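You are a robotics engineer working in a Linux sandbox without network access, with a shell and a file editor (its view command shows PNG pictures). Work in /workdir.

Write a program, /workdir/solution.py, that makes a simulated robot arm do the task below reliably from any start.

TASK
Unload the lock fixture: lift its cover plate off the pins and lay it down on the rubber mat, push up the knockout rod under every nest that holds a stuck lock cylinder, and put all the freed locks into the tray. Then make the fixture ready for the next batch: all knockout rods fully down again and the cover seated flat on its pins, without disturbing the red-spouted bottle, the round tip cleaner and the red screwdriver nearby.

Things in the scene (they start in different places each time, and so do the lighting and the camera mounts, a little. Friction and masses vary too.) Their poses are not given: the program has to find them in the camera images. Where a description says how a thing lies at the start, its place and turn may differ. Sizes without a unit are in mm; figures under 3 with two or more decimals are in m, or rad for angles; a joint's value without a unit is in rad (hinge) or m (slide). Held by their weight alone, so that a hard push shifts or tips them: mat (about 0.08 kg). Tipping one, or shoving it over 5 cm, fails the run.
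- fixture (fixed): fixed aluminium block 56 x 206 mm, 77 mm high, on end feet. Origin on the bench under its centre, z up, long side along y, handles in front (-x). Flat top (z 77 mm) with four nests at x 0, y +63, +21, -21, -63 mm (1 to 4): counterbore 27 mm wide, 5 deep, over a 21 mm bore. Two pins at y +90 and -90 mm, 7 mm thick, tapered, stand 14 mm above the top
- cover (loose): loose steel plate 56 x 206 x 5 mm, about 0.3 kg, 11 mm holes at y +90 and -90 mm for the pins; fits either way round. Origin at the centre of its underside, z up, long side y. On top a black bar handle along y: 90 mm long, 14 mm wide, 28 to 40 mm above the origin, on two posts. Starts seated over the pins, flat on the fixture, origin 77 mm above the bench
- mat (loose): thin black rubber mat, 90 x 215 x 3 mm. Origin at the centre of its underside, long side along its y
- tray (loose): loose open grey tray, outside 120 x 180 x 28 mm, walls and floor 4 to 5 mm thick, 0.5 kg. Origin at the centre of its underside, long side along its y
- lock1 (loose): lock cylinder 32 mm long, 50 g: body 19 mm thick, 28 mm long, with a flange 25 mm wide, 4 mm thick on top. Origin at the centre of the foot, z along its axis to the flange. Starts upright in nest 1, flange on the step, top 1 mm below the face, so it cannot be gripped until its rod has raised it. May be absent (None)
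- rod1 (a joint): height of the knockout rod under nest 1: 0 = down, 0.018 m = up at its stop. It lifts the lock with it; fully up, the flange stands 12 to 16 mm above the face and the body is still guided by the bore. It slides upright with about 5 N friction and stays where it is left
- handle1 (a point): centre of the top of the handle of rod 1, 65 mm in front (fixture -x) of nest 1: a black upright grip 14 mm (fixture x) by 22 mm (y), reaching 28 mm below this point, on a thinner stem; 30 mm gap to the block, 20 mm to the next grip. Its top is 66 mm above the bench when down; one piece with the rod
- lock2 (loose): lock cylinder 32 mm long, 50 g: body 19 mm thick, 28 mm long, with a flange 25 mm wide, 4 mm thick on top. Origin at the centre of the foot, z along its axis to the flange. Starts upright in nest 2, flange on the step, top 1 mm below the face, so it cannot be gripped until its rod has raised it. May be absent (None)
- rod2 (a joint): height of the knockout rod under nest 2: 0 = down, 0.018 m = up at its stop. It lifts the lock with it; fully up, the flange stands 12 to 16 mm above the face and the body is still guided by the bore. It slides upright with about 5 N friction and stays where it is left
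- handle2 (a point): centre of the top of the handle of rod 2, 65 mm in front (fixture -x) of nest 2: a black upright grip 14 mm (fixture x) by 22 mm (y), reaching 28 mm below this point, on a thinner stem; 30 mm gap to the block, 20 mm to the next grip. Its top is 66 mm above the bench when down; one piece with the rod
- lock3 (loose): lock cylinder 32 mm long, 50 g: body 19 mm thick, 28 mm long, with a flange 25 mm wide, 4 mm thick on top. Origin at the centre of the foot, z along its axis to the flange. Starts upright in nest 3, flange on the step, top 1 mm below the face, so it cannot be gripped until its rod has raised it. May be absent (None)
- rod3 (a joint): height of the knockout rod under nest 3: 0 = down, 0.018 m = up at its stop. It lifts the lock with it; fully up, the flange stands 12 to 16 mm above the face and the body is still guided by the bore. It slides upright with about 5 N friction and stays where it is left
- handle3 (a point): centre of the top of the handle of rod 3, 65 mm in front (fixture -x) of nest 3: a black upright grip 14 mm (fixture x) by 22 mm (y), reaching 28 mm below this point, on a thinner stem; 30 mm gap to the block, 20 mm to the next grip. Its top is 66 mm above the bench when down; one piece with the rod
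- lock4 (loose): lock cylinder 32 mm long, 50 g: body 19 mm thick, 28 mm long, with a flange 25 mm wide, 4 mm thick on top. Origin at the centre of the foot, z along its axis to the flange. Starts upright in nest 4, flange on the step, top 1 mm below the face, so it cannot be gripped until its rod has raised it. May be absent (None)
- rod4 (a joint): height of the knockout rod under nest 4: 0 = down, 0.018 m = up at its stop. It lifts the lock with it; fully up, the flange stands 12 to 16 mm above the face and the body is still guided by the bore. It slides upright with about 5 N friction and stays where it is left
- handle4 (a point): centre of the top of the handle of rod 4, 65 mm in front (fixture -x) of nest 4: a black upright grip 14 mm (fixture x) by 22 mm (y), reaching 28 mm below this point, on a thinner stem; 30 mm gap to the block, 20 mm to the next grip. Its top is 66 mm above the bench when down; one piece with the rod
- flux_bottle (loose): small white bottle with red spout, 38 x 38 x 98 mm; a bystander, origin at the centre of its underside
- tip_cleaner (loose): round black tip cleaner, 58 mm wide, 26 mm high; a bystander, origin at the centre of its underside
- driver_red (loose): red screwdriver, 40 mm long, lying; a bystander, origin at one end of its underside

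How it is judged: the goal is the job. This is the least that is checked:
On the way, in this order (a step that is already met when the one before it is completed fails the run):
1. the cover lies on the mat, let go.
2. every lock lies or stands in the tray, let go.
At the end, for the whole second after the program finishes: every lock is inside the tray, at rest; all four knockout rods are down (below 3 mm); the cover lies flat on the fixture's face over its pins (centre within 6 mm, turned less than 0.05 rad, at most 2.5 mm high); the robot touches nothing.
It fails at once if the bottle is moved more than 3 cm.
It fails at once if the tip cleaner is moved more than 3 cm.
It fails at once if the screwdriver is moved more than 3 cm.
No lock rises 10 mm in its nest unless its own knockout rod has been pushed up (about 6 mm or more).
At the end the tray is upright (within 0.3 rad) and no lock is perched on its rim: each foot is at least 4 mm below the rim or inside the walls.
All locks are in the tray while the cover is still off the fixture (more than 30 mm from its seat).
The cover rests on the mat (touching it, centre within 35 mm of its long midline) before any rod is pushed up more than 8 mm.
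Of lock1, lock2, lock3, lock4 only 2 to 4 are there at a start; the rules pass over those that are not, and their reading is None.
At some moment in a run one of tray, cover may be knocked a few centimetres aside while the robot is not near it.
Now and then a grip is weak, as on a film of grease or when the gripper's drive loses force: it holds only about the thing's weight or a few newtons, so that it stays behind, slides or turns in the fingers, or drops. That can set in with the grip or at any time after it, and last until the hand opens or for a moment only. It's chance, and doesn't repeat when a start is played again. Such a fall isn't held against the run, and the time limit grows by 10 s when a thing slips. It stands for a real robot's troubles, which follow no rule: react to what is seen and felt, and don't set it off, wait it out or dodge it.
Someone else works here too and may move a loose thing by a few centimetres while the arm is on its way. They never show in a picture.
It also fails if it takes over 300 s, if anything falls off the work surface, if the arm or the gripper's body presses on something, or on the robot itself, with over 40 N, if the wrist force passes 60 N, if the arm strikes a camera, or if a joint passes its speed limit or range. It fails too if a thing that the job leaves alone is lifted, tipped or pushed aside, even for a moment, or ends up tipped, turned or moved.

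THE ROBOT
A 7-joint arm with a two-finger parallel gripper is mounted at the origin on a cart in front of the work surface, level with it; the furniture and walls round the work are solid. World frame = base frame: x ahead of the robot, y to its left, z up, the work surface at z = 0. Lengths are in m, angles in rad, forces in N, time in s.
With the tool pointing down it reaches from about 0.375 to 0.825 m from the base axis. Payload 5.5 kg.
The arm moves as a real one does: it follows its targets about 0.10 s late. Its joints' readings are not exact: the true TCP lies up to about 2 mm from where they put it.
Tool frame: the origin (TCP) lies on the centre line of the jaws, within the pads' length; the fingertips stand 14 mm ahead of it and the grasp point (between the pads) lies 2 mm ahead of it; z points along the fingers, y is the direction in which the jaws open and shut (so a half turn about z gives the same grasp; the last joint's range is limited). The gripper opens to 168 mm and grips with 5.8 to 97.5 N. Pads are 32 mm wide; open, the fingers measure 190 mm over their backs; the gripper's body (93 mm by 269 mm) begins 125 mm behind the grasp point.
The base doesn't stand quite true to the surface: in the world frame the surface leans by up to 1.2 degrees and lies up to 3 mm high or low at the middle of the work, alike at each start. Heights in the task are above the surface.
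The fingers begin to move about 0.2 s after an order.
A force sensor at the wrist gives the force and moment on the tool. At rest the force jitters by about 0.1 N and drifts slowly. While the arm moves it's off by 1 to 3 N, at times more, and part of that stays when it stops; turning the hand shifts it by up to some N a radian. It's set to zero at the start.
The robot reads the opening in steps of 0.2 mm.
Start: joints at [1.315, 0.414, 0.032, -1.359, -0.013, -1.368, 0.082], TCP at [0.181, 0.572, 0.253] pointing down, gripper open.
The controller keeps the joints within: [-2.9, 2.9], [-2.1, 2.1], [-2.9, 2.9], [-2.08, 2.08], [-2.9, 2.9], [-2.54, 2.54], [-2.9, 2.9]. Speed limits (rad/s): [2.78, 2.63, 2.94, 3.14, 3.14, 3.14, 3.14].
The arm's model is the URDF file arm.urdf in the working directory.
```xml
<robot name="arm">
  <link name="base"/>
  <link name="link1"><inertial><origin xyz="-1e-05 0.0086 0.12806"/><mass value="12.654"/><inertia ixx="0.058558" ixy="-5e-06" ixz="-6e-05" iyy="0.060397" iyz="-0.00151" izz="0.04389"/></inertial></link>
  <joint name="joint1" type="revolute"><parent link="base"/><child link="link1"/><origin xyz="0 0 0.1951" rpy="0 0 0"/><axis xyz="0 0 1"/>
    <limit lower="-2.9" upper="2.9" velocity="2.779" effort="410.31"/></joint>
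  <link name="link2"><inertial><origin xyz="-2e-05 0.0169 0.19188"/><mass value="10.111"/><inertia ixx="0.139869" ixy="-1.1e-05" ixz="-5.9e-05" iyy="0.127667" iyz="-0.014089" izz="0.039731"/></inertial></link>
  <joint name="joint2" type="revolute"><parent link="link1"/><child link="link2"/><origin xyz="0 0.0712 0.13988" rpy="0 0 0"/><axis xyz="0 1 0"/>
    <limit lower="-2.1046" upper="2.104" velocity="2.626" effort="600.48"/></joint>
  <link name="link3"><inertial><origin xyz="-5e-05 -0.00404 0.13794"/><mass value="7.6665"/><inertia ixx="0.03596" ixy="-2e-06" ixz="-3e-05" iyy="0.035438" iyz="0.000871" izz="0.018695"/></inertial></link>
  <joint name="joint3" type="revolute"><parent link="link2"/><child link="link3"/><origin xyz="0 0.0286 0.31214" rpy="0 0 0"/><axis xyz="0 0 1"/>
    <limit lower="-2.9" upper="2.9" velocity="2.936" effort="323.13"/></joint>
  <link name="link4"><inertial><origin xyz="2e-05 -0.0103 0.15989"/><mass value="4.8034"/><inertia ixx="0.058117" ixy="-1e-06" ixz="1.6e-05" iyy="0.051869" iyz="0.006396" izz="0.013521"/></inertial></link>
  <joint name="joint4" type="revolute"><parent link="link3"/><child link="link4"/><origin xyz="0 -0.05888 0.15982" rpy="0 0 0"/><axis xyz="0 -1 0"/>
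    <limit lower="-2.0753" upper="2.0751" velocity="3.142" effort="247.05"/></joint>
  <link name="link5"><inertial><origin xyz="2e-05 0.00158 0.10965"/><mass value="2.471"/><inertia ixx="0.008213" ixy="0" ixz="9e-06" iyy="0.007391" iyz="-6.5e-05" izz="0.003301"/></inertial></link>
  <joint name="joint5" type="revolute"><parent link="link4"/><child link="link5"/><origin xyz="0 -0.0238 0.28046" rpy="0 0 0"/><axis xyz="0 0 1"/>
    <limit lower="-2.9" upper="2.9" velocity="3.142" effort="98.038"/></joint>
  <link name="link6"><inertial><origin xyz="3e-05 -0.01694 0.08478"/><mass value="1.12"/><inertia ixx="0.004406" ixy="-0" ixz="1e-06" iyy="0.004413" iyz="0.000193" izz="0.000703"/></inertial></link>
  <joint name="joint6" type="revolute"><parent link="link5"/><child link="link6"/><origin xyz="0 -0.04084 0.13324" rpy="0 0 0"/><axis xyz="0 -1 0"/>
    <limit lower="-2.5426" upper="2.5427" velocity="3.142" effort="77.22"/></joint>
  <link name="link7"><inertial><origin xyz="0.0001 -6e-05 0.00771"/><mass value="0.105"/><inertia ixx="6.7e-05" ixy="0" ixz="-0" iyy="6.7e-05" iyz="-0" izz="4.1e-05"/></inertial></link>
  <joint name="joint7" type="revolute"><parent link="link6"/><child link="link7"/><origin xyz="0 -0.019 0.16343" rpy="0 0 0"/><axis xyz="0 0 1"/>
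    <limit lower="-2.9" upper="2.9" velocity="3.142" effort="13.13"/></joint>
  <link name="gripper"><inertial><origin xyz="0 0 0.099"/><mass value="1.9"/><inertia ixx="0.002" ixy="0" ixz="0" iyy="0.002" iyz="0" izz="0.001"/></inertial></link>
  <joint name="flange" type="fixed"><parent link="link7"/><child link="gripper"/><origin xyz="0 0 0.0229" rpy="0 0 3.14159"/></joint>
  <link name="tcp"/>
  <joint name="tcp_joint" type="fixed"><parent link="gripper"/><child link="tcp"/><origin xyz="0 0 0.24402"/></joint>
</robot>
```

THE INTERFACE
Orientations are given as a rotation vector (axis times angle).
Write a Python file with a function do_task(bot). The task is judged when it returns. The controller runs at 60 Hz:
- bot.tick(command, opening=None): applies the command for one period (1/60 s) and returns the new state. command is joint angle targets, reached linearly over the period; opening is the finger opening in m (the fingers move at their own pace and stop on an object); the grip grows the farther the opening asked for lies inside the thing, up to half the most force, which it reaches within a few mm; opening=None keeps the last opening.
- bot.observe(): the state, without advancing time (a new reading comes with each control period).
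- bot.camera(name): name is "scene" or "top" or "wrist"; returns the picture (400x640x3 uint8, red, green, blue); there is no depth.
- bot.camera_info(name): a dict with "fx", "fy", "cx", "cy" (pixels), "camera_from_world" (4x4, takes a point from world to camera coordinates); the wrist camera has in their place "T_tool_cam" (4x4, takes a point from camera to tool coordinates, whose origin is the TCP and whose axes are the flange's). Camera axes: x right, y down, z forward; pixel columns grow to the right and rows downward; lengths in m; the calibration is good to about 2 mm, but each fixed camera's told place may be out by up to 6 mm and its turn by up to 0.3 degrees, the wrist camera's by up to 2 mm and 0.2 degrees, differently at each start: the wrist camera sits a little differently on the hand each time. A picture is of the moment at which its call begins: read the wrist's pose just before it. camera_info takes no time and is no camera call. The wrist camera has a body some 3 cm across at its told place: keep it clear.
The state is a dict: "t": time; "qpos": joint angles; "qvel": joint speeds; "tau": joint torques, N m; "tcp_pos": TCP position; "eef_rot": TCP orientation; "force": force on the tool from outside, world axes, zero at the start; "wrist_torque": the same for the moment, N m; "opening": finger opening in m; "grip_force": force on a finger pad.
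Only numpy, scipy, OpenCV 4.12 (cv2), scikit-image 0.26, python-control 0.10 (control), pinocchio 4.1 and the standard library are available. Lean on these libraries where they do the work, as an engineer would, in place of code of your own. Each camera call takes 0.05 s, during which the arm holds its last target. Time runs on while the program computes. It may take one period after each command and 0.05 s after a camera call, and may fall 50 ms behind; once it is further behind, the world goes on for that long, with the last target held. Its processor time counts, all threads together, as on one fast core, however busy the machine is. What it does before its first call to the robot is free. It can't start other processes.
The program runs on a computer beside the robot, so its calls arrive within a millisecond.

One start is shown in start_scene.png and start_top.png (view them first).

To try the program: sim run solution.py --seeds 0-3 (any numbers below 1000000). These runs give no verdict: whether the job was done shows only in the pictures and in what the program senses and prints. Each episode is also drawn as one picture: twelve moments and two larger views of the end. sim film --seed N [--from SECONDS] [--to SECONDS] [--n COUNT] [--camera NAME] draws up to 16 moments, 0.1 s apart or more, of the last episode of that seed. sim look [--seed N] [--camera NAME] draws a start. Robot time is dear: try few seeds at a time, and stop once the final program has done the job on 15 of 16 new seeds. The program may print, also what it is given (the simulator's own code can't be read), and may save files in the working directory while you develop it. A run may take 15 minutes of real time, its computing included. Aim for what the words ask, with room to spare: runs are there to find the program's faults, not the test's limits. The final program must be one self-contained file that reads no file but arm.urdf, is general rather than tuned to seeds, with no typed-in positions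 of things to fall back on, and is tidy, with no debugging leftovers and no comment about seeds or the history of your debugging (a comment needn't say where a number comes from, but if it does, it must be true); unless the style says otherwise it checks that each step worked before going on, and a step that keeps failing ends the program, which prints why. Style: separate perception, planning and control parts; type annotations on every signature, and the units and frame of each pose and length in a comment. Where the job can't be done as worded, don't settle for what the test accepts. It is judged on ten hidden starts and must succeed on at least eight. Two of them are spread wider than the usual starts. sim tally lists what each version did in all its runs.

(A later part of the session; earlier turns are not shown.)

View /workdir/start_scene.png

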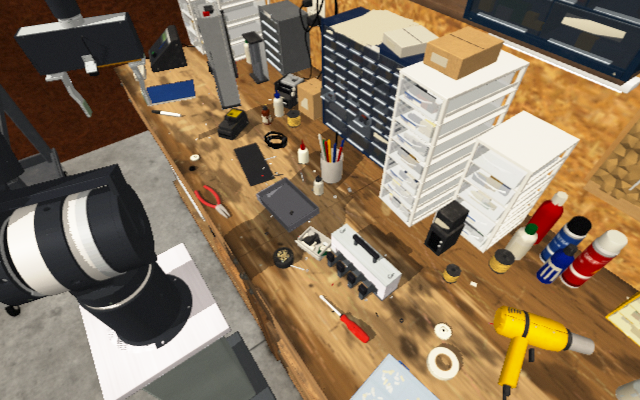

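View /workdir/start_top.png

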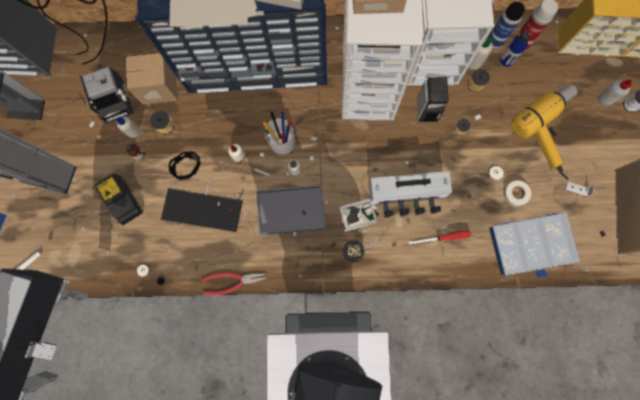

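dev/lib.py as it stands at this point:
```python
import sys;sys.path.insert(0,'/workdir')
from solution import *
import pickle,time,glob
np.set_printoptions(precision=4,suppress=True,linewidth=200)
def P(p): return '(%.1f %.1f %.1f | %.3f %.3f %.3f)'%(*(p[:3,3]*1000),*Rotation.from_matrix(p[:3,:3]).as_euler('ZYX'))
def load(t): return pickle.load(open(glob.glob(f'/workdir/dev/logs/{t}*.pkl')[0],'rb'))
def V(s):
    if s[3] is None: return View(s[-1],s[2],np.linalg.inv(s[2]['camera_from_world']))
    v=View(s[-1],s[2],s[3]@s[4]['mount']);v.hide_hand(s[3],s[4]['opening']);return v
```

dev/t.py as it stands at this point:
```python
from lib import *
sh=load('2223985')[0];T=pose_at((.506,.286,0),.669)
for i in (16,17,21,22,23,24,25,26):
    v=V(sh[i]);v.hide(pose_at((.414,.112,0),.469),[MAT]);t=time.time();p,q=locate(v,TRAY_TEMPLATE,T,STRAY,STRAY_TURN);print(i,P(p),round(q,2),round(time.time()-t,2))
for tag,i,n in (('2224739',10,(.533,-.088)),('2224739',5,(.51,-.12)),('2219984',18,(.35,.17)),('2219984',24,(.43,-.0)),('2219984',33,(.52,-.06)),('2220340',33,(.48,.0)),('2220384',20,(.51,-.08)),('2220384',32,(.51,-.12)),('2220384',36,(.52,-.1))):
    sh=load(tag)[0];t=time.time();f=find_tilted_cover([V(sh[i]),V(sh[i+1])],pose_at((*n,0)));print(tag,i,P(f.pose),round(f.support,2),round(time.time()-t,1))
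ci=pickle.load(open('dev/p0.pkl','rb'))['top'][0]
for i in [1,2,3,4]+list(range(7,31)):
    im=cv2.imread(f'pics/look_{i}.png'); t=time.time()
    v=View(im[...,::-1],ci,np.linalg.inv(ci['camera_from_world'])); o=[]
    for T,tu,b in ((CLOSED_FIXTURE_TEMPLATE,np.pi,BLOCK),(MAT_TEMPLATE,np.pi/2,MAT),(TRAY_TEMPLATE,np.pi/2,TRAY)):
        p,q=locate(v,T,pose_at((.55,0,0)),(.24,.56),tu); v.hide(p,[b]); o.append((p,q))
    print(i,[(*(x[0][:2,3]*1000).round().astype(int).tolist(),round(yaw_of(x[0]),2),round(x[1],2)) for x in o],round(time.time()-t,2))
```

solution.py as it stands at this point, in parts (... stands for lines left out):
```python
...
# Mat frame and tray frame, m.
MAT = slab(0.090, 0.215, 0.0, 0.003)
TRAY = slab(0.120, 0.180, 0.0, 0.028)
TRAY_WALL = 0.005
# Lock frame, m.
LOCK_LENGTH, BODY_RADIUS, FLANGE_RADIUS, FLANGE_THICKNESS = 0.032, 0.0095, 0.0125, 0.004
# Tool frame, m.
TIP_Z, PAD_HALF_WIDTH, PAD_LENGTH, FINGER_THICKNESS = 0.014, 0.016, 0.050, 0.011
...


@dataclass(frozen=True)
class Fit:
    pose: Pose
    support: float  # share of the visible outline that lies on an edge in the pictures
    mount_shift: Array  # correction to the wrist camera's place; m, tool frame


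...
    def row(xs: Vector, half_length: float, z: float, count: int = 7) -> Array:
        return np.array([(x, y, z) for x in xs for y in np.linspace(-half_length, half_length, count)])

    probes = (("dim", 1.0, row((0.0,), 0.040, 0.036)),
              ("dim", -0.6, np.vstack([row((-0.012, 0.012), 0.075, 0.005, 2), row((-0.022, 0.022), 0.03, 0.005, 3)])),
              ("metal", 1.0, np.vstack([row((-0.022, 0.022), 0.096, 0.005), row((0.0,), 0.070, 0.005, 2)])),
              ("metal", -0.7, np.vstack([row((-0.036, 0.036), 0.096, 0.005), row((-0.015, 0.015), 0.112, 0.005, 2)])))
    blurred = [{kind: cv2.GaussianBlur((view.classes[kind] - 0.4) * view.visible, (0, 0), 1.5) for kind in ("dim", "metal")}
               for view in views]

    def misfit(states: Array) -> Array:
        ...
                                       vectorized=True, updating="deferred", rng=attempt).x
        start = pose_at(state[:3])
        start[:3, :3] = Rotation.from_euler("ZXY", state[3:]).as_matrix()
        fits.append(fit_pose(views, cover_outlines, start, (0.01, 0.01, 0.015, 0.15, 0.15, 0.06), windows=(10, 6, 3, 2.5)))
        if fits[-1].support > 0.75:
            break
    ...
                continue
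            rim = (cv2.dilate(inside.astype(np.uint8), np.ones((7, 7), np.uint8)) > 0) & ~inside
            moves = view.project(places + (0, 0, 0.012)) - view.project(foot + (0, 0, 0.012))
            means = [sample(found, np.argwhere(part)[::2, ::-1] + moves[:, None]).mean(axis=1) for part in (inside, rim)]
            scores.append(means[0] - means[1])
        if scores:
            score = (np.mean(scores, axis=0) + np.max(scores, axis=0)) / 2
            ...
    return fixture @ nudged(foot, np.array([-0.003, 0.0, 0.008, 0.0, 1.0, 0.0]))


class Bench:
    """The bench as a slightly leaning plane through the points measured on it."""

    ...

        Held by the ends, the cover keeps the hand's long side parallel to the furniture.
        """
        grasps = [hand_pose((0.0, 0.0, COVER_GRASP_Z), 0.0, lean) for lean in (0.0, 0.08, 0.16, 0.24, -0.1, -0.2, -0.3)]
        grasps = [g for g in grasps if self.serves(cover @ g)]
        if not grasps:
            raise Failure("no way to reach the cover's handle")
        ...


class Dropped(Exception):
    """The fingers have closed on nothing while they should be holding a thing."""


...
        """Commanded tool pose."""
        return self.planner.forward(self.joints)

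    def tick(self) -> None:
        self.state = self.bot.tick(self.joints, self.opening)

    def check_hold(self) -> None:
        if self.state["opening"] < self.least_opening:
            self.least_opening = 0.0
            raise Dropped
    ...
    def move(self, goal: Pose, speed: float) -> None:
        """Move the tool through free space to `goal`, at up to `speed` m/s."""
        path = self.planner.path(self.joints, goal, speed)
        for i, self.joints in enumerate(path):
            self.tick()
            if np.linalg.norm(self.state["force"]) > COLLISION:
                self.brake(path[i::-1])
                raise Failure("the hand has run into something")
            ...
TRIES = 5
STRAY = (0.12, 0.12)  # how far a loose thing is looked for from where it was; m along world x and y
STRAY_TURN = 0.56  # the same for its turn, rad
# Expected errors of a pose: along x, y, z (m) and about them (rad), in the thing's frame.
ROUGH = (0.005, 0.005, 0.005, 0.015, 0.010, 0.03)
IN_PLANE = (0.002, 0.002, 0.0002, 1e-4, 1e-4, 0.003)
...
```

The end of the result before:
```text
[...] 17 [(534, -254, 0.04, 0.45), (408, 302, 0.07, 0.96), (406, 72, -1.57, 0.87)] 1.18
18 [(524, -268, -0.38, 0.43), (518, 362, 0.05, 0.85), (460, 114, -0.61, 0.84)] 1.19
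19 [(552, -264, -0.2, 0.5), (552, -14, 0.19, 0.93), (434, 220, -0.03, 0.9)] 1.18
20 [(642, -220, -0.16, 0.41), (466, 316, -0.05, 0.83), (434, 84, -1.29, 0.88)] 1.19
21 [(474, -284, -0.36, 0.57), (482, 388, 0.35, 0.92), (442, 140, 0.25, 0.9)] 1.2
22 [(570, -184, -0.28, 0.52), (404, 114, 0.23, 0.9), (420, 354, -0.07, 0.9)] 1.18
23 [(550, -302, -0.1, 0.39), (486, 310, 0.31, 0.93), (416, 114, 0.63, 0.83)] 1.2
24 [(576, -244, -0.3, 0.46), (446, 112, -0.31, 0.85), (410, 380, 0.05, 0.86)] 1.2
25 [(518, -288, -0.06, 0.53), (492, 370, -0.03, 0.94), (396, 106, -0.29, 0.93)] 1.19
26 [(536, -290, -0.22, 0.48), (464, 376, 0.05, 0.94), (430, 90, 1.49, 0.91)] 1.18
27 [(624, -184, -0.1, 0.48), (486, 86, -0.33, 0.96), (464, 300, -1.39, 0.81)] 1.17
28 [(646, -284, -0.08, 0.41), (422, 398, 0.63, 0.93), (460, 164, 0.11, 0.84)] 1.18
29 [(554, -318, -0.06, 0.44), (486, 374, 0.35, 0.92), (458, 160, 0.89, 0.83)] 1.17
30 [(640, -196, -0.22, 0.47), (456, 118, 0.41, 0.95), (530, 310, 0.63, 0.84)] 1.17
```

```bash
cd /workdir; cat > dev/t.py <<'E'
from lib import *
import re,os
for f in sorted(glob.glob('dev/old/*.txt')+glob.glob('dev/logs/*.txt')):
    t=open(f).read(); m=re.search(r'fit \[(\d+), (\d+), (\d+)\] fixtu \((\S+) (\S+) (\S+) \| (\S+)',t)
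    if not m: continue
    sh=load(os.path.basename(f)[:7])[0]; vs=[V(sh[int(m[k])]) for k in (1,2,3)]
    ft=fit_pose(vs,fixture_outlines,pose_at([float(m[k])/1e3 for k in (4,5,6)],float(m[7])),(.005,.005,.005,.015,.01,.03),.002)
    for v in vs: v.camera=pose_at(v.tool[:3,:3]@ft.mount_shift)@v.camera
    print(f[-17:-10],' | '.join(' '.join('%.2f/%.1f'%(keyway_contrast(v,c,.0015),evenness(v,c)) for v in vs) for c in [apply(ft.pose,(0,y,.076)) for y in NEST_Y]))
E
python dev/t.py; sed -n '/^class Job/,$p' solution.py; awk 'length>120' solution.py | wc -l
```

```text
2203854 0.57/0.9 0.47/1.6 0.43/1.0 | 0.46/1.0 0.47/1.0 0.57/1.0 | 0.59/1.0 0.37/1.0 0.42/1.0 | -0.01/0.8 -0.25/0.3 0.48/0.2
2204445 0.44/0.9 0.30/3.6 0.38/0.9 | 0.39/0.9 0.61/1.0 0.33/0.9 | 0.50/0.9 0.40/0.9 0.45/1.5 | 0.31/2.2 0.69/0.9 0.41/1.3
2212811 -0.26/0.5 -0.01/0.5 0.18/0.5 | 0.45/1.2 0.23/0.9 0.32/1.3 | 0.31/0.9 0.43/0.9 0.33/0.9 | 0.42/0.9 0.38/1.0 0.50/0.9
2213145 0.60/0.9 0.53/1.0 0.39/1.0 | 0.41/1.0 0.48/1.0 0.56/1.0 | 0.63/1.0 0.40/1.0 0.36/1.0 | -0.01/0.5 -0.24/0.3 0.47/0.3
2217126 0.45/1.0 0.34/0.9 0.41/0.9 | 0.38/0.9 0.41/0.9 0.45/0.9 | 0.48/0.9 0.37/0.9 0.46/0.9 | 0.36/0.9 0.38/0.9 0.46/0.9
2217610 0.37/1.0 0.46/0.9 0.48/0.9 | -0.20/0.3 0.25/0.3 -0.17/0.3 | 0.50/0.9 0.37/1.0 0.35/1.0 | 0.39/1.2 0.52/1.0 0.46/1.0
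2219984 0.36/1.0 0.27/0.9 0.38/0.9 | 0.26/1.0 0.46/0.9 0.39/0.9 | 0.26/0.9 0.38/0.9 0.39/0.9 | 0.30/0.9 0.38/1.0 0.44/0.9
2220340 0.25/1.0 0.26/0.9 0.25/0.9 | -0.24/0.4 0.34/0.4 -0.23/0.3 | 0.36/0.4 0.12/0.3 -0.21/0.3 | 0.67/0.9 0.40/0.8 0.46/0.9
2220384 0.69/0.9 0.44/0.9 0.52/0.9 | 0.52/1.3 0.55/1.7 0.46/1.4 | 0.44/0.9 0.51/0.9 0.54/0.9 | 0.01/0.4 -0.32/0.2 0.47/0.2
2223985 0.48/1.1 0.36/1.0 0.44/1.1 | -0.12/0.4 0.46/0.3 -0.30/0.3 | 0.34/0.4 0.21/0.3 -0.14/0.2 | 0.45/1.0 0.38/0.9 0.38/1.0
class Job:
    """The steps of the job, each checked, and what is known about the things on the bench."""

    def __init__(self, bot: Any) -> None:
        self.planner = Planner()
        self.arm = Arm(bot, self.planner)
        self.bench = Bench()
        self.fixture = self.cover = self.mat = self.tray = np.eye(4)  # world poses, set by survey()
        self.loaded: list[int] = []  # nests whose lock is still to be fetched
        self.raised: list[int] = []  # nests whose rod is up
        self.taken: list[Array] = []  # spots that hold a lock; m, tray frame
        self.lookouts: dict[str, tuple[Pose, View]] = {}  # tool pose and picture, to find a fallen lock
        self.latest: list[View] = []  # the pictures of the last search for one

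    def say(self, text: str) -> None:
        print(f"{self.arm.state['t']:6.1f} s  {text}")

    def run(self) -> None:
        self.survey()
        self.cover_to_mat()
        self.watch("tray", self.planner.viewpoint(self.tray, 0.04))
        between = pose_at((self.tray[:3, 3] + 2 * self.fixture[:3, 3]) / 3)
        self.watch("way", self.planner.viewpoint(between, 0.12))
        self.inspect_fixture()
        while self.loaded:
            self.unload(self.loaded.pop(0))
        for nest in sorted(self.raised, reverse=True):
            self.lower_rod(nest)
        self.find_cover()
        if not self.planner.serves(self.seat() @ self.planner.cover_grasp(self.cover, self.seat())):
            self.cover_to_mat()
        self.move_cover("seated on its pins", self.is_seated, self.seat_cover, self.seat)
        self.arm.travel(self.planner.viewpoint(self.tray, 0.05))
        self.say("done")

    # Finding things

    def survey(self) -> None:
        """Find the fixture, the mat, the tray and the furniture from above, then the cover from near."""
        view = self.arm.look_from("top")
        workspace, half = pose_at((0.55, 0.0, 0.0)), (0.24, 0.56)  # what the arm reaches; m, world
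        found = []
        for name, template, turn, boxes in (("fixture", CLOSED_FIXTURE_TEMPLATE, np.pi, [BLOCK]),
                                            ("mat", MAT_TEMPLATE, np.pi / 2, [MAT]),
                                            ("tray", TRAY_TEMPLATE, np.pi / 2, [])):
            pose, quality = locate(view, template, workspace, half, turn)
            if quality < 0.25:
                raise Failure(f"the {name} is not to be seen")
            view.hide(pose, boxes)
            found.append(pose)
        self.fixture, self.mat, self.tray = found
        self.planner.wall_x = self.fixture[0, 3] + room_behind(view, self.fixture)
        self.cover = self.seat()
        self.find_cover()
        self.fixture = self.cover @ pose_at((0.0, 0.0, -FACE_Z))
        self.bench.points["fixture"] = self.fixture[:3, 3]

    def seat(self) -> Pose:
        """Pose of the cover when it is seated."""
        return self.fixture @ pose_at((0.0, 0.0, FACE_Z))

    def refind(self, view: View, template: Template, last: Pose) -> Pose | None:
        """Pose of a thing on the bench that may have been moved a little from `last`."""
        pose, quality = locate(view, template, self.bench.rest(last), STRAY, STRAY_TURN)
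        return pose if quality > 0.4 else None

    def refind_tray(self, view: View) -> float:
        """Update the tray's pose from a picture; returns how far (m) it has moved, infinity if unseen."""
        view.hide(self.mat, [MAT])
        before, found = self.tray, self.refind(view, TRAY_TEMPLATE, self.tray)
        self.tray = before if found is None else found
        return np.inf if found is None else gap(before, found)

    def find_cover(self) -> None:
        """Find the cover near its last known place; a second picture helps if it is not lying flat."""
        arm, planner = self.arm, self.planner
        arm.rise()
        arm.set_fingers(WIDE_OPEN, wait=False)
        for _ in range(2):
            arm.travel(planner.viewpoint(self.cover, 0.05, np.clip(yaw_of(self.cover), -0.6, 0.6)))
            view = arm.look()
            pose, quality = locate(view, COVER_TEMPLATE, self.cover, STRAY, STRAY_TURN)
            if quality < 0.45 or gap(pose, self.cover) < 0.025:
                break
            self.cover = facing_out(pose)
        fit = fit_pose([view], cover_outlines, pose, ROUGH)
        if fit.support < 0.8 or tilt_of(fit.pose) > 0.05:
            arm.set_fingers(LOCK_OPENING, wait=False)
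            views = []
            for side, back in ((0.05, 0.10), (-0.05, 0.03)):
                arm.travel(shifted(planner.viewpoint(shifted(self.cover, y=side), back), z=0.03))
                views.append(arm.look())
            fit = find_tilted_cover(views, self.cover)
        if fit.support < 0.55 or tilt_of(fit.pose) > 0.75:
            raise Failure("the cover is not to be seen with its handle up")
        self.cover = facing_out(fit.pose)

    def watch(self, name: str, tool: Pose) -> View:
        """Take a picture from a tool pose and keep both as a lookout."""
        self.arm.set_fingers(LOCK_OPENING, wait=False)
        self.arm.travel(tool)
        self.arm.set_fingers(LOCK_OPENING)
        self.lookouts[name] = (tool, self.arm.look())
        return self.lookouts[name][1]

    def inspect_fixture(self) -> None:
        """Measure the open fixture and the wrist camera's place, and see which nests hold a lock.

        Pictures at three turns of the hand give the camera's place across the hand, and a touch on
        the face its place along it.
        """
        arm = self.arm
        views = [self.watch(name, self.fixture @ hand_pose((-0.075, 0.0, TRAVEL_Z), turn))
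                 for name, turn in (("left", 0.8), ("right", -0.8), ("front", 0.0))]
        fit = fit_pose(views, fixture_outlines, self.fixture, ROUGH, mount_spread=0.002)
        if fit.support < 0.55:
            raise Failure("the open fixture is not to be seen")
        arm.mount[:3, 3] += fit.mount_shift
        for view in views:
            view.camera = view.tool @ arm.mount
        self.loaded = [nest for nest, y in enumerate(NEST_Y)
                       if shows_keyway(views, apply(fit.pose, (0.0, y, FACE_Z - 0.001)))]
        self.say(f"locks in nests {[nest + 1 for nest in self.loaded]}")

        touch = self.planner.face_touch(fit.pose)
        arm.set_fingers(0.0, wait=False)
        arm.travel(shifted(touch, z=0.006))
        if not arm.creep((touch[2, 3] - 0.007, CREEP)):
            raise Failure("the fixture's face is not where it was seen")
        error = arm.tool[2, 3] - touch[2, 3]
        arm.mount[2, 3] -= error
        self.fixture = shifted(fit.pose, z=error)
        self.bench.points = {"fixture": self.fixture[:3, 3], "mat": self.bench.points["mat"] + (0.0, 0.0, error)}

    def fixture_from_here(self) -> Pose:
        """The fixture's pose as seen from the present posture, whose joint errors then cancel."""
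        fit = fit_pose([self.arm.look()], fixture_outlines, self.fixture, IN_PLANE, windows=(4, 2.5))
        return fit.pose if fit.support > 0.6 and gap(fit.pose, self.fixture) < 0.003 else self.fixture

    # The cover

    def cover_to_mat(self) -> None:
        self.move_cover("on the mat", self.lies_on_mat, self.lay_on_mat, lambda: self.bench.rest(self.mat))
        self.bench.points["mat"] = self.cover[:3, 3] - (0.0, 0.0, MAT.high[2])

    def move_cover(self, state: str, arrived: Callable[[], bool], put_down: Callable[[Pose], None],
                   goal: Callable[[], Pose]) -> None:
        """Pick the cover up wherever it is and put it down, until it is seen to have `arrived`."""
        for tries in itertools.count():
            if arrived():
                self.say(f"the cover is {state}")
                return
            if tries == TRIES:
                raise Failure(f"the cover is not {state} after {TRIES} tries")
            try:
                in_hand = self.pick_cover(facing_out(goal()))
                if in_hand is not None:
                    put_down(in_hand)
            except Dropped:
                self.say("the cover has slipped out of the fingers")
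                if gap(self.arm.tool, self.cover) > 0.02:
                    self.cover = self.bench.rest(facing_out(pose_at(self.arm.tool[:3, 3], yaw_of(self.arm.tool))))
                self.arm.let_go(COVER_OPENING)
            self.find_cover()

    def pick_cover(self, goal: Pose) -> Pose | None:
        """Lift the cover to travel height; returns its pose in the tool frame, or None if not held well."""
        arm = self.arm
        tool = self.cover @ self.planner.cover_grasp(self.cover, goal)
        arm.set_fingers(COVER_OPENING, wait=False)
        arm.travel(nudged(tool, np.array([0, 0, -0.034, 0, 0, 0])), max(arm.target[2, 3] - 0.003, tool[2, 3] + 0.036))
        arm.set_fingers(COVER_OPENING)
        seen, _ = locate(arm.look(), COVER_TEMPLATE, self.cover, (0.06, 0.06), 0.4)
        if tilt_of(self.cover) < 0.12 and gap(seen, self.cover) > 0.009:
            self.say("the cover has been moved")
            return None
        arm.move(shifted(tool, z=0.010), 0.04)
        arm.creep((tool[2, 3], CREEP))
        if not arm.grip(BAR_LENGTH):
            raise Dropped
        tool = arm.tool
        expected = np.linalg.inv(tool) @ self.cover
        arm.creep((tool[2, 3] + PIN_HEIGHT + 0.004, 0.02), limit=20.0)
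        arm.rise(max(TRAVEL_Z, tool[2, 3] + 0.04))
        in_hand = self.cover_in_hand(arm.look(), expected)
        slide = np.linalg.inv(expected) @ in_hand
        if tilt_of(self.cover) > 0.12 or (slide[2, 3] > -0.010 and abs(slide[2, 1]) < 0.08):
            return in_hand  # a cover that was leaning has no safe place to go back to
        self.say("the cover has slid in the fingers; setting it back")
        arm.move(shifted(tool, z=0.042), 0.15)
        arm.creep((tool[2, 3] - 0.003, CREEP), limit=7.0)
        arm.let_go(COVER_OPENING)
        return None

    def cover_in_hand(self, view: View, last: Pose) -> Pose:
        """The held cover's pose in the tool frame, which it may have slid away from (`last`)."""
        starts = (shifted(view.tool @ last, z=-slide) for slide in (0.0, 0.015))
        fits = [fit_pose([view], cover_outlines, start, HELD, windows=(5, 2.5, 2.5)) for start in starts]
        self.arm.check_hold()
        for fit in sorted(fits, key=lambda fit: -fit.support):
            in_hand = np.linalg.inv(view.tool) @ fit.pose
            if fit.support > 0.5 and in_hand[2, 3] > COVER_GRASP_Z - 0.005:  # it cannot slide upwards
                return in_hand
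        return last

    def lay_on_mat(self, in_hand: Pose) -> None:
        """Carry the cover (`in_hand`: its pose in the tool frame) to the mat and let it go there."""
        arm = self.arm

        def release() -> Pose:
            return self.planner.cover_release(shifted(facing_out(self.bench.rest(self.mat)), z=MAT.high[2]), in_hand)

        def mat_shift() -> float:
            nonlocal in_hand
            view = arm.look()
            in_hand = self.cover_in_hand(view, in_hand)
            view.hide(view.tool @ in_hand, [PLATE], 0.003)
            before, found = self.mat, self.refind(view, MAT_TEMPLATE, self.mat)
            self.mat = before if found is None else found
            return np.inf if found is None else gap(before, found)

        for _ in range(TRIES):
            over = at_height(release(), TRAVEL_Z)
            arm.travel(self.planner.first_reachable([shifted(over, x=-back) for back in (0.04, 0.02, 0.0)], "the mat"))
            if mat_shift() < np.inf:
                arm.travel(shifted(release(), z=0.05))
                if mat_shift() < 0.008:
                    break
        else:
            raise Failure("the mat is not to be seen")
        tool = release()
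        arm.move(shifted(tool, z=0.034), 0.15)
        arm.creep((tool[2, 3] + 0.014, BRISK), (tool[2, 3] - 0.02, CREEP))
        self.cover = facing_out(arm.tool @ in_hand)
        arm.let_go(COVER_OPENING)

    def lies_on_mat(self) -> bool:
        if self.cover[2, 3] > self.bench.height(self.cover[:3, 3]) + 0.016 or tilt_of(self.cover) > 0.07:
            return False
        view = self.arm.look()
        view.hide(self.cover, [PLATE, BAR])
        mat = self.refind(view, MAT_TEMPLATE, self.mat)
        if mat is None:
            return False
        self.mat = mat
        x, y = (np.linalg.inv(mat) @ self.cover)[:2, 3]
        return abs(x) < 0.018 and abs(y) < 0.04

    def cover_seems_moved(self) -> bool:
        """Whether the scene camera fails to show the cover where it was laid."""
        pose, quality = locate(self.arm.look_from("scene"), COVER_TEMPLATE, self.cover, STRAY, STRAY_TURN)
        return quality < 0.3 or gap(pose, self.cover) > 0.018

    def seat_cover(self, in_hand: Pose) -> None:
        """Carry the cover (`in_hand`: its pose in the tool frame) over the pins and let it down."""
        arm = self.arm
        for dx, dy in ((0, 0), (0, 0), (0.0025, 0), (-0.0025, 0), (0, 0.0025), (0, -0.0025)):
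            over = at_height(self.planner.cover_release(self.seat(), in_hand), TRAVEL_Z)
            arm.travel(shifted(over, x=-0.085))
            in_hand = self.cover_in_hand(arm.look(), in_hand)
            tool = self.planner.cover_release(shifted(self.seat(), dx, dy), in_hand)
            arm.travel(shifted(tool, z=PIN_HEIGHT + 0.008))
            arm.creep((tool[2, 3] - 0.006, CREEP), limit=7.0)
            if arm.tool[2, 3] < tool[2, 3] + 0.004:
                break
            self.say("the cover has stopped short of its seat")
        self.cover = facing_out(arm.tool @ in_hand)
        arm.let_go(COVER_OPENING)

    def is_seated(self) -> bool:
        offset = np.linalg.inv(self.seat()) @ self.cover
        return (np.linalg.norm(offset[:2, 3]) < 0.004 and abs(offset[2, 3]) < 0.003
                and abs(yaw_of(offset)) < 0.035 and abs(offset[2, 1]) < 0.03)

    # The rods

    def grip_rod(self, nest: int) -> tuple[Pose, Array, bool]:
        """Take a rod's grip by its sides, with the fingers in the gaps to its neighbours.

        Returns the tool pose for a lowered rod, the force reading (N) before any touch, and success.
        """
        arm = self.arm
        grasp = hand_pose((GRIP_X, NEST_Y[nest], GRIP_TOP - 0.006), 0.0)  # fixture frame
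        arm.rise(self.fixture[2, 3] + FACE_Z + 0.05)
        arm.set_fingers(ROD_OPENING, wait=False)
        arm.travel(shifted(self.fixture @ grasp, z=0.045), arm.target[2, 3] - 0.003)
        arm.set_fingers(ROD_OPENING)
        tool = self.fixture_from_here() @ grasp
        arm.move(shifted(tool, z=0.024), 0.06)
        zero = arm.force()
        blocked = arm.creep((tool[2, 3] + 0.017, CREEP), (tool[2, 3], 0.03), zero=zero)
        return tool, zero, not blocked and arm.grip(GRIP_WIDTH)

    def raise_rod(self, nest: int) -> None:
        """Pull a rod up until its stop is felt; before the first, make sure the cover is still on the mat."""
        arm, doubts, free_stroke = self.arm, 0 if self.raised else 2, ROD_STROKE - 0.005
        for _ in range(TRIES):
            tool, zero, held = self.grip_rod(nest)
            knocked, at_stop = doubts > 0 and self.cover_seems_moved(), False
            if held and not knocked:
                with contextlib.suppress(Dropped):
                    at_stop = arm.creep((tool[2, 3] + free_stroke, 0.02), (tool[2, 3] + ROD_STROKE + 0.014, CREEP),
                                        limit=14.0, zero=zero)
                doubts, free_stroke = 0, 0.0
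            arm.set_fingers(ROD_OPENING)
            arm.move(shifted(tool, z=0.05), 0.08)
            if at_stop:
                self.raised.append(nest)
                return
            if knocked:
                self.say("the cover may have been knocked off the mat")
                doubts -= 1
                self.find_cover()
                self.cover_to_mat()
            else:
                self.say(f"rod {nest + 1} has not reached its stop")
        raise Failure(f"rod {nest + 1} does not come up")

    def lower_rod(self, nest: int) -> None:
        """Press a rod's grip down with the closed fingers until it is felt to be at the bottom."""
        arm = self.arm
        down = self.fixture @ hand_pose((GRIP_X, NEST_Y[nest], GRIP_TOP + TIP_Z), 0.0)
        z = down[2, 3]
        arm.set_fingers(0.0, wait=False)
        for limit in (13.0, 18.0, 24.0):
            arm.travel(shifted(down, z=ROD_STROKE + 0.005), z + ROD_STROKE + 0.007 if gap(arm.target, down) < 0.14 else TRAVEL_Z)
            arm.set_fingers(0.0)
            stopped = arm.creep((z + 0.005, BRISK), (z - 0.010, CREEP), limit=limit)
            if stopped and abs(arm.tool[2, 3] - z) < 0.002:
                self.say(f"rod {nest + 1} is down")
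                return
        raise Failure(f"rod {nest + 1} does not go down")

    # The locks

    def unload(self, nest: int) -> None:
        """Free the lock in a nest and bring it to the tray, following it up if it is lost on the way."""
        arm, name = self.arm, f"lock {nest + 1}"
        place: int | Pose | None = nest  # a nest, a world pose, or None for the tray
        for attempt in range(TRIES):
            try:
                if isinstance(place, int):
                    if place not in self.raised:
                        self.raise_rod(place)
                    in_hand = self.pick_from_nest(place, careful=attempt > 0)
                else:
                    in_hand = self.pick_loose(place)
                self.put_in_tray(in_hand)
                place = None
            except Dropped:
                self.say(f"{name} is not in the fingers")
                lost_at = arm.tool
                arm.let_go(LOCK_OPENING)
                place = self.find_lock(lost_at)
            if place is None:
                self.watch("tray", self.planner.viewpoint(self.tray, 0.04))
                self.say(f"{name} is in the tray")
                return
        raise Failure(f"{name} is not in the tray after {TRIES} tries")

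    def find_lock(self, lost_at: Pose) -> int | Pose | None:
        """Where a lock lost at a tool pose is: a nest, a world pose, or None for the tray."""
        arm, now = self.arm, {}
        names = sorted(self.lookouts, key=lambda name: gap(self.lookouts[name][0], lost_at))
        for name in names:
            arm.travel(self.lookouts[name][0])
            now[name] = arm.look()
            if {"left", "right", "front"} <= now.keys() and name in ("left", "right", "front"):
                nest = self.nest_with_stray([now["left"], now["right"], now["front"]])
                if nest is not None:
                    return nest
        self.refind_tray(copy.deepcopy(now["tray"]))
        cover, quality = max((locate(now[name], COVER_TEMPLATE, self.cover, STRAY, STRAY_TURN) for name in ("tray", "way")),
                             key=lambda found: found[1])
        cover_moved = quality > 0.45 and gap(cover, self.cover) > 0.006
        self.cover = facing_out(cover) if cover_moved else self.cover
        for view in now.values():
            view.hide(self.cover, [PLATE] if cover_moved else [], 0.004)
            for y in NEST_Y:
                view.visible[view.stencil(apply(self.fixture, disc(0.015, (FACE_Z,)) + (0.0, y, 0.0)))] = 0.0
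        floor = slab(0.120, 0.180, 0.0, TRAY_WALL)
        locks = find_new_locks([self.lookouts[name][1] for name in names], list(now.values()),
                               [(self.fixture, BLOCK), (self.tray, floor), (self.cover, PLATE), (self.mat, MAT)], self.bench)
        self.latest = list(now.values())
        to_tray = np.linalg.inv(self.tray)
        for lock in locks:
            if TRAY.distance(apply(to_tray, lock_centre(lock))) > 0.0:
                return leaning_in_nest(lock, self.fixture)
        if not locks:
            raise Failure("a fallen lock is not to be seen")
        self.taken.append(apply(to_tray, lock_centre(locks[0])))
        return None

    def nest_with_stray(self, views: Sequence[View]) -> int | None:
        """A nest that should be empty by now but shows a lock, if there is one."""
        for nest, y in enumerate(NEST_Y):
            tops = [*RAISED_TOP, LOCK_LENGTH - 0.004] if nest in self.raised else [-0.001, LOCK_LENGTH - 0.004]
            if nest not in self.loaded and any(shows_keyway(views, apply(self.fixture, (0.0, y, FACE_Z + top)), 0.004)
                                               for top in tops):
                return nest
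        return None

    def pick_from_nest(self, nest: int, careful: bool) -> Pose:
        """Lift a raised lock to travel height; returns its pose in the tool frame.

        `careful` allows for a lock that stands higher than it should.
        """
        arm = self.arm
        grasp = self.planner.nest_grasp(self.fixture, nest)
        arm.set_fingers(LOCK_OPENING, wait=False)
        hover = shifted(self.fixture @ grasp, z=0.034)
        arm.travel(hover, max(hover[2, 3], arm.target[2, 3] - 0.003))
        fixture = self.fixture_from_here()
        tool = fixture @ grasp
        arm.move(shifted(tool, z=0.033 if careful else 0.017), 0.06)
        arm.creep((tool[2, 3] + 0.008, CREEP), (tool[2, 3] + 0.003, BRISK), (tool[2, 3], CREEP))
        if not arm.grip(2 * FLANGE_RADIUS):
            raise Dropped
        lock = fixture @ pose_at((0.0, NEST_Y[nest], FACE_Z + np.mean(RAISED_TOP) - LOCK_LENGTH))
        in_hand = np.linalg.inv(arm.tool) @ lock
        arm.creep((tool[2, 3] + 0.022, 0.025), limit=15.0)
        arm.rise()
        return in_hand

    def pick_loose(self, lock: Pose) -> Pose:
        """Lift a fallen lock to travel height; returns its pose in the tool frame."""
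        arm = self.arm
        view = min(self.latest, key=lambda v: gap(v.camera, lock) + 1 - sample(v.visible, v.project(lock[None, :3, 3]))[0])
        clutter = view.classes["clutter"].copy()
        for pose, points in ((lock, disc(FLANGE_RADIUS + 0.002, (-0.002, LOCK_LENGTH + 0.002))), (self.mat, MAT.corners()),
                             (self.fixture, BLOCK.top().corners())):
            clutter[view.stencil(apply(pose, points))] = 0.0
        solids = [(self.fixture, box) for box in (BLOCK, *PINS, *RODS)] + [(self.tray, TRAY), (self.cover, PLATE), (self.cover, BAR)]
        tool, width, opening = self.planner.loose_grasp(lock, solids, lambda p: float(sample(clutter, view.project(p)).mean()))
        arm.set_fingers(opening, wait=False)
        arm.travel(shifted(tool, z=0.040))
        if arm.creep((tool[2, 3] + 0.033, BRISK), (tool[2, 3], CREEP)):
            arm.move(shifted(arm.target, z=0.001), CREEP)
        if not arm.grip(width, slack=0.009):
            raise Dropped
        in_hand = np.linalg.inv(arm.tool) @ lock
        arm.creep((tool[2, 3] + 0.015, 0.025), limit=15.0)
        arm.rise()
        return in_hand

    def put_in_tray(self, in_hand: Pose) -> None:
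        """Carry a lock (`in_hand`: its pose in the tool frame) to the tray and let it go on its floor."""
        arm = self.arm

        def release() -> tuple[Pose, Array]:
            return self.planner.lock_release(self.bench.rest(self.tray), self.taken, in_hand)

        for _ in range(TRIES):
            arm.travel(at_height(release()[0], TRAVEL_Z))
            moved = self.refind_tray(arm.look())
            if moved > 0.02:
                arm.travel(self.planner.viewpoint(self.tray, 0.09))
                moved = self.refind_tray(arm.look())
            if moved < np.inf:
                arm.travel(shifted(release()[0], z=0.046))
                if self.refind_tray(arm.look()) < 0.008:
                    break
        else:
            raise Failure("the tray is not to be seen")
        tool, spot = release()
        arm.move(shifted(tool, z=0.034), 0.1)
        arm.creep((tool[2, 3] + 0.004, BRISK), (tool[2, 3] - 0.014, CREEP), limit=2.5)
        arm.let_go(arm.state["opening"] + 0.008)
        self.taken.append(spot)


def do_task(bot: Any) -> None:
    """Do the job, or print why it had to stop."""
    try:
        Job(bot).run()
    except Failure as failure:
        print(f"stopped: {failure}")
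10
```

```bash
cd /workdir; python - <<'E'
s=open('solution.py').read()
def rep(a,b):
    global s
    assert s.count(a)==1,(s.count(a),a); s=s.replace(a,b)
def between(a,b,new):
    global s
    assert s.count(a)==1,(s.count(a),a); i=s.index(a); j=s.index(b,i); s=s[:i]+new+s[j:]
rep('fit.support < 0.55 or tilt_of','fit.support < 0.66 or tilt_of')
rep('a second picture helps if it is not lying flat','with two more pictures if it is not lying flat')
rep('''last known place; with''','''last known place, with''')
rep('''        for i, self.joints in enumerate(path):
            self.tick()
            if np.linalg.norm(self.state["force"]) > COLLISION:''','''        most = max(COLLISION, np.linalg.norm(self.state["force"]) + 5.0)
        for i, joints in enumerate(path):
            self.joints = joints
            self.tick()
            if np.linalg.norm(self.state["force"]) > most:''')
rep('''                if gap(self.arm.tool, self.cover) > 0.02:
                    self.cover = self.bench.rest(facing_out(pose_at(self.arm.tool[:3, 3], yaw_of(self.arm.tool))))
''','''                tool = self.arm.tool
                if gap(tool, self.fixture) < 0.03:
                    self.cover = self.seat()
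                elif gap(tool, self.cover) > 0.02:
                    self.cover = self.bench.rest(facing_out(pose_at(tool[:3, 3], yaw_of(tool))))
''')
between('    def raise_rod','    def lower_rod','''    def raise_rod(self, nest: int) -> None:
        """Pull a rod up until its stop is felt; before the first, make sure the cover is still on the mat."""
        arm, cover_checks = self.arm, 0 if self.raised else 2
        to_go = 0.0 if nest in self.raised else ROD_STROKE - 0.004  # m the rod must rise before any stop
        for attempt in range(TRIES):
            tool, zero, held = self.grip_rod(nest)
            z, at_stop = tool[2, 3], False
            knocked = cover_checks > 0 and self.cover_seems_moved()
            if held and not knocked:
                with contextlib.suppress(Dropped):
                    at_stop = arm.creep((z + to_go, 0.02), (z + ROD_STROKE + 0.014, CREEP),
                                        limit=14.0 + 2 * attempt, zero=zero)
                cover_checks, to_go = 0, max(0.0, to_go - (arm.tool[2, 3] - z))
            arm.set_fingers(ROD_OPENING)
            arm.move(shifted(tool, z=0.05), 0.08)
            if at_stop and to_go == 0.0:
                self.raised.add(nest)
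                return
            if knocked:
                self.say("the cover may have been knocked off the mat")
                cover_checks -= 1
                self.find_cover()
                self.cover_to_mat()
            else:
                self.say(f"rod {nest + 1} has not reached its stop")
        raise Failure(f"rod {nest + 1} does not come up")

''')
rep('self.raised: list[int] = []','self.raised: set[int] = set()')
rep('''                    if place not in self.raised:''','''                    if place not in self.raised or attempt > 1:''')
rep('''            arm.travel(shifted(down, z=ROD_STROKE + 0.005), z + ROD_STROKE + 0.007 if gap(arm.target, down) < 0.14 else TRAVEL_Z)
''','''            across_z = z + ROD_STROKE + 0.007 if gap(arm.target, down) < 0.14 else TRAVEL_Z
            arm.travel(shifted(down, z=ROD_STROKE + 0.005), across_z)
''')
between('    def find_lock','    def nest_with_stray','''    def find_lock(self, lost_at: Pose) -> int | Pose | None:
        """Where a lock lost at a tool pose is: a nest, a world pose, or None for the tray."""
        before = {name: view for name, (_, view) in self.lookouts.items()}
        now: dict[str, View] = {}
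        for name in sorted(self.lookouts, key=lambda name: gap(self.lookouts[name][0], lost_at)):
            self.arm.travel(self.lookouts[name][0])
            now[name] = self.arm.look()
            if name in FIXTURE_LOOKOUTS and now.keys() >= FIXTURE_LOOKOUTS.keys():
                nest = self.nest_with_stray([now[other] for other in FIXTURE_LOOKOUTS])
                if nest is not None:
                    return nest
        self.latest = list(now.values())
        self.refind_tray(copy.deepcopy(now["tray"]))
        self.hide_other_changes([before["way"], before["tray"], now["way"], now["tray"]])
        surfaces = [(self.fixture, BLOCK), (self.tray, TRAY_FLOOR), (self.cover, PLATE), (self.mat, MAT)]
        locks = find_new_locks([before[name] for name in now], self.latest, surfaces, self.bench)
        for lock in locks:
            if not self.over_tray(lock_centre(lock), 0.006):
                return leaning_in_nest(lock, self.fixture)
        if not locks and not self.over_tray(lost_at[:3, 3], -0.015):
            raise Failure("a fallen lock is not to be seen")
        if not locks:
            self.say("it fell over the tray and shows nowhere else, so it is taken to be inside")
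        self.taken.append(apply(np.linalg.inv(self.tray), lock_centre(locks[0]) if locks else lost_at[:3, 3]))
        return None

    def hide_other_changes(self, cover_views: Sequence[View]) -> None:
        """Disregard the nests in the latest pictures, and the cover if it has moved over `cover_views`."""
        found = [locate(view, COVER_TEMPLATE, self.cover, STRAY, STRAY_TURN) for view in cover_views]
        covers = [facing_out(pose) for pose, quality in found if quality > 0.45] or [self.cover]
        moved = max(gap(pose, covers[-1]) for pose in covers) > 0.008
        if gap(covers[-1], self.cover) > 0.008:
            self.cover = covers[-1]
        for view in self.latest:
            if moved:
                view.hide(self.cover, [PLATE], 0.004)
            for y in NEST_Y:
                view.visible[view.stencil(apply(self.fixture, disc(0.015, (FACE_Z,)) + (0.0, y, 0.0)))] = 0.0

    def over_tray(self, point: Array, margin: float) -> bool:
        """Whether a world point (m) lies over the tray's outline grown by `margin` (m)."""
        return bool(np.all(np.abs(apply(np.linalg.inv(self.tray), point)[:2]) < np.add(TRAY.high[:2], margin)))

''')
rep('''TRAY_WALL = 0.005
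''','''TRAY_WALL = 0.005
TRAY_FLOOR = slab(0.120, 0.180, 0.0, TRAY_WALL)
''')
rep('''TRIES = 5
''','''TRIES = 5
FIXTURE_LOOKOUTS = {"left": 0.8, "right": -0.8, "front": 0.0}  # turn of the hand; rad, fixture frame
''')
rep('''in (("left", 0.8), ("right", -0.8), ("front", 0.0))]''','''in FIXTURE_LOOKOUTS.items()]''')
between('''        view = min(self.latest''','''        arm.set_fingers(opening, wait=False)''','''        solids = [(self.fixture, box) for box in (BLOCK, *PINS, *RODS)]
        solids += [(self.tray, TRAY), (self.cover, PLATE), (self.cover, BAR)]
        clutter = clutter_gauge(self.latest, lock, [(self.mat, MAT), (self.fixture, BLOCK.top())])
        tool, width, opening = self.planner.loose_grasp(lock, solids, clutter)
''')
rep('''class Bench:''','''def clutter_gauge(views: Sequence[View], lock: Pose, floors: Sequence[tuple[Pose, Box]]) -> Callable[[Array], float]:
    """A function giving the share of world points (m) round a lock that are seen on other things.

    `floors` (pose, box in that frame) count as free, like the bench.
    """
    centre = lock_centre(lock)[None]
    view = min(views, key=lambda v: gap(v.camera, lock) - sample(v.visible, v.project(centre))[0])
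    clutter = view.classes["clutter"].copy()
    clutter[view.stencil(apply(lock, disc(FLANGE_RADIUS + 0.002, (-0.002, LOCK_LENGTH + 0.002))))] = 0.0
    for pose, box in floors:
        clutter[view.stencil(apply(pose, box.corners()))] = 0.0
    return lambda points: float(sample(clutter, view.project(points)).mean())


class Bench:''')
rep('''        arm.let_go(arm.state["opening"] + 0.008)
        self.taken.append(spot)''','''        left_at = lock_centre(arm.tool @ in_hand)
        arm.let_go(arm.state["opening"] + 0.008)
        arm.travel(self.planner.viewpoint(self.tray, 0.04))
        self.refind_tray(arm.look())
        if not self.over_tray(left_at, -0.012):
            raise Dropped
        self.taken.append(spot)''')
rep('''    """The fingers have closed on nothing while they should be holding a thing."""''','''    """A thing that should be in the fingers, or in its place, is not."""''')
rep('''self.say(f"{name} is not in the fingers")''','''self.say(f"{name} has been lost")''')
for a,d in (('    def tick(self) -> None:\n','Hold the commanded joints and opening for one period.'),
 ('    def check_hold(self) -> None:\n','Raise `Dropped` if the fingers have closed past the thing they held.'),
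 ('    def say(self, text: str) -> None:\n','Report progress.'),('    def run(self) -> None:\n','Do the whole job.'),
 ('    def cover_to_mat(self) -> None:\n',"Bring the cover onto the mat, which also shows the bench's height there."),
 ('    def lies_on_mat(self) -> bool:\n','Whether the cover, just found, lies flat on the mat and near its middle.'),
 ('    def is_seated(self) -> bool:\n',"Whether the cover, just found, lies flat on the fixture's face over the pins.")):
    rep(a,a+f'        """{d}"""\n')
rep('''class Fit:
    pose: Pose
''','''class Fit:
    """The result of fitting a thing's outlines to pictures."""
    pose: Pose  # thing's frame -> world
''')
rep('''    blurred = [{kind: cv2.GaussianBlur((view.classes[kind] - 0.4) * view.visible, (0, 0), 1.5) for kind in ("dim", "metal")}
               for view in views]''','''    blurred = [{kind: cv2.GaussianBlur((view.classes[kind] - 0.4) * view.visible, (0, 0), 1.5)
                for kind in ("dim", "metal")} for view in views]''')
rep('''    probes = (("dim", 1.0''','''    # Class, weight and points (m, cover frame): on the bar, beside it, inside the plate's edge, outside it.
    probes = (("dim", 1.0''')
rep('''        fits.append(fit_pose(views, cover_outlines, start, (0.01, 0.01, 0.015, 0.15, 0.15, 0.06), windows=(10, 6, 3, 2.5)))''','''        fits.append(fit_pose(views, cover_outlines, start, FALLEN, windows=(10, 6, 3, 2.5)))''')
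blk=s[s.index('# Expected errors of a pose'):s.index('\n\n\nclass Job')]
s=s.replace(blk+'\n','')
rep('''def ramp(''',blk+'\nFALLEN = (0.01, 0.01, 0.015, 0.15, 0.15, 0.06)\n\n\ndef ramp(')
rep('''            means = [sample(found, np.argwhere(part)[::2, ::-1] + moves[:, None]).mean(axis=1) for part in (inside, rim)]''','''            means = [sample(found, np.argwhere(part)[::2, ::-1] + moves[:, None]).mean(axis=1)
                     for part in (inside, rim)]''')
rep('''        grasps = [hand_pose((0.0, 0.0, COVER_GRASP_Z), 0.0, lean) for lean in (0.0, 0.08, 0.16, 0.24, -0.1, -0.2, -0.3)]
''','''        leans = (0.0, 0.08, 0.16, 0.24, -0.1, -0.2, -0.3)
        grasps = [hand_pose((0.0, 0.0, COVER_GRASP_Z), 0.0, lean) for lean in leans]
''')
open('solution.py','w').write(s)
E
awk 'length>120{print FILENAME":"FNR": "$0}' solution.py; python -m pyflakes solution.py 2>&1 | head; python -c "
from dev.lib import *
for f in glob.glob('dev/logs/*.pkl')[:9]:
    T=pickle.load(open(f,'rb'))[0][1][2]['T_tool_cam'];print(np.array(T)[:3,3],np.array(T)[:3,2])"
sim run solution.py --seeds 100-103
```

```text
[ 0.0674  0.0024 -0.2248] [-0.191  -0.0004  0.9816]
[ 0.0674  0.0024 -0.2248] [-0.191  -0.0004  0.9816]
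[ 0.0674  0.0024 -0.2248] [-0.191  -0.0004  0.9816]
[ 0.0674  0.0024 -0.2248] [-0.191  -0.0004  0.9816]
[ 0.0674  0.0024 -0.2248] [-0.191  -0.0004  0.9816]
[ 0.0674  0.0024 -0.2248] [-0.191  -0.0004  0.9816]
[ 0.0674  0.0024 -0.2248] [-0.191  -0.0004  0.9816]
[ 0.0674  0.0024 -0.2248] [-0.191  -0.0004  0.9816]
[ 0.0674  0.0024 -0.2248] [-0.191  -0.0004  0.9816]
seed 100: stopped at 16.18 s: the force at the wrist passed 60 N (16.18 s, 1.72 s of it while the program computed)
  peaks (forces smoothed over 0.04 s; joint_speed as a share of its limit): {'wrist_N': 68.79, 'joint_speed': 0.31}
seed 101: ran (207.5 s, 7.55 s of it while the program computed)
  peaks (forces smoothed over 0.04 s; joint_speed as a share of its limit): {'wrist_N': 25.15, 'joint_speed': 0.55}; upsets: ['tray knocked at 32.5 s']
  printed:
      24.6 s  the cover is on the mat
      34.1 s  locks in nests [1, 2, 3, 4]
      70.4 s  lock 1 is in the tray
     100.6 s  lock 2 is in the tray
     131.8 s  lock 3 is in the tray
     164.9 s  lock 4 is in the tray
     171.0 s  rod 4 is down
     175.0 s  rod 3 is down
     178.9 s  rod 2 is down
     182.8 s  rod 1 is down
     203.7 s  the cover is seated on its pins
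     206.2 s  done
seed 102: ran (205.46 s, 8.81 s of it while the program computed)
  peaks (forces smoothed over 0.04 s; joint_speed as a share of its limit): {'wrist_N': 22.49, 'joint_speed': 0.54}; upsets: ['mat was moved 26 mm at 2.3 s', 'cover knocked at 28.3 s']
  printed:
      27.4 s  the cover is on the mat
      36.3 s  locks in nests [2, 3, 4]
      47.3 s  the cover may have been knocked off the mat
      72.9 s  the cover is on the mat
     103.9 s  lock 2 is in the tray
     133.3 s  lock 3 is in the tray
     163.4 s  lock 4 is in the tray
     169.0 s  rod 4 is down
     172.8 s  rod 3 is down
     176.6 s  rod 2 is down
     201.2 s  the cover is seated on its pins
     204.2 s  done
seed 103: ran (182.0 s, 7.2 s of it while the program computed)
  peaks (forces smoothed over 0.04 s; joint_speed as a share of its limit): {'wrist_N': 21.1, 'joint_speed': 0.54}; upsets: ['mat was moved 18 mm at 2.6 s', 'cover knocked at 26.4 s']
  printed:
      25.4 s  the cover is on the mat
      34.7 s  locks in nests [2, 3, 4]
      45.8 s  the cover may have been knocked off the mat
      48.3 s  the cover is on the mat
      79.8 s  lock 2 is in the tray
     110.3 s  lock 3 is in the tray
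     141.9 s  lock 4 is in the tray
     148.4 s  rod 4 is down
     152.4 s  rod 3 is down
     156.3 s  rod 2 is down
     177.7 s  the cover is seated on its pins
     180.7 s  done
seed 100 drawn, picture: /workdir/pics/film_18_100.png
seed 101 drawn, picture: /workdir/pics/film_18_101.png
seed 102 drawn, picture: /workdir/pics/film_18_102.png
seed 103 drawn, picture: /workdir/pics/film_18_103.png
4 run
```

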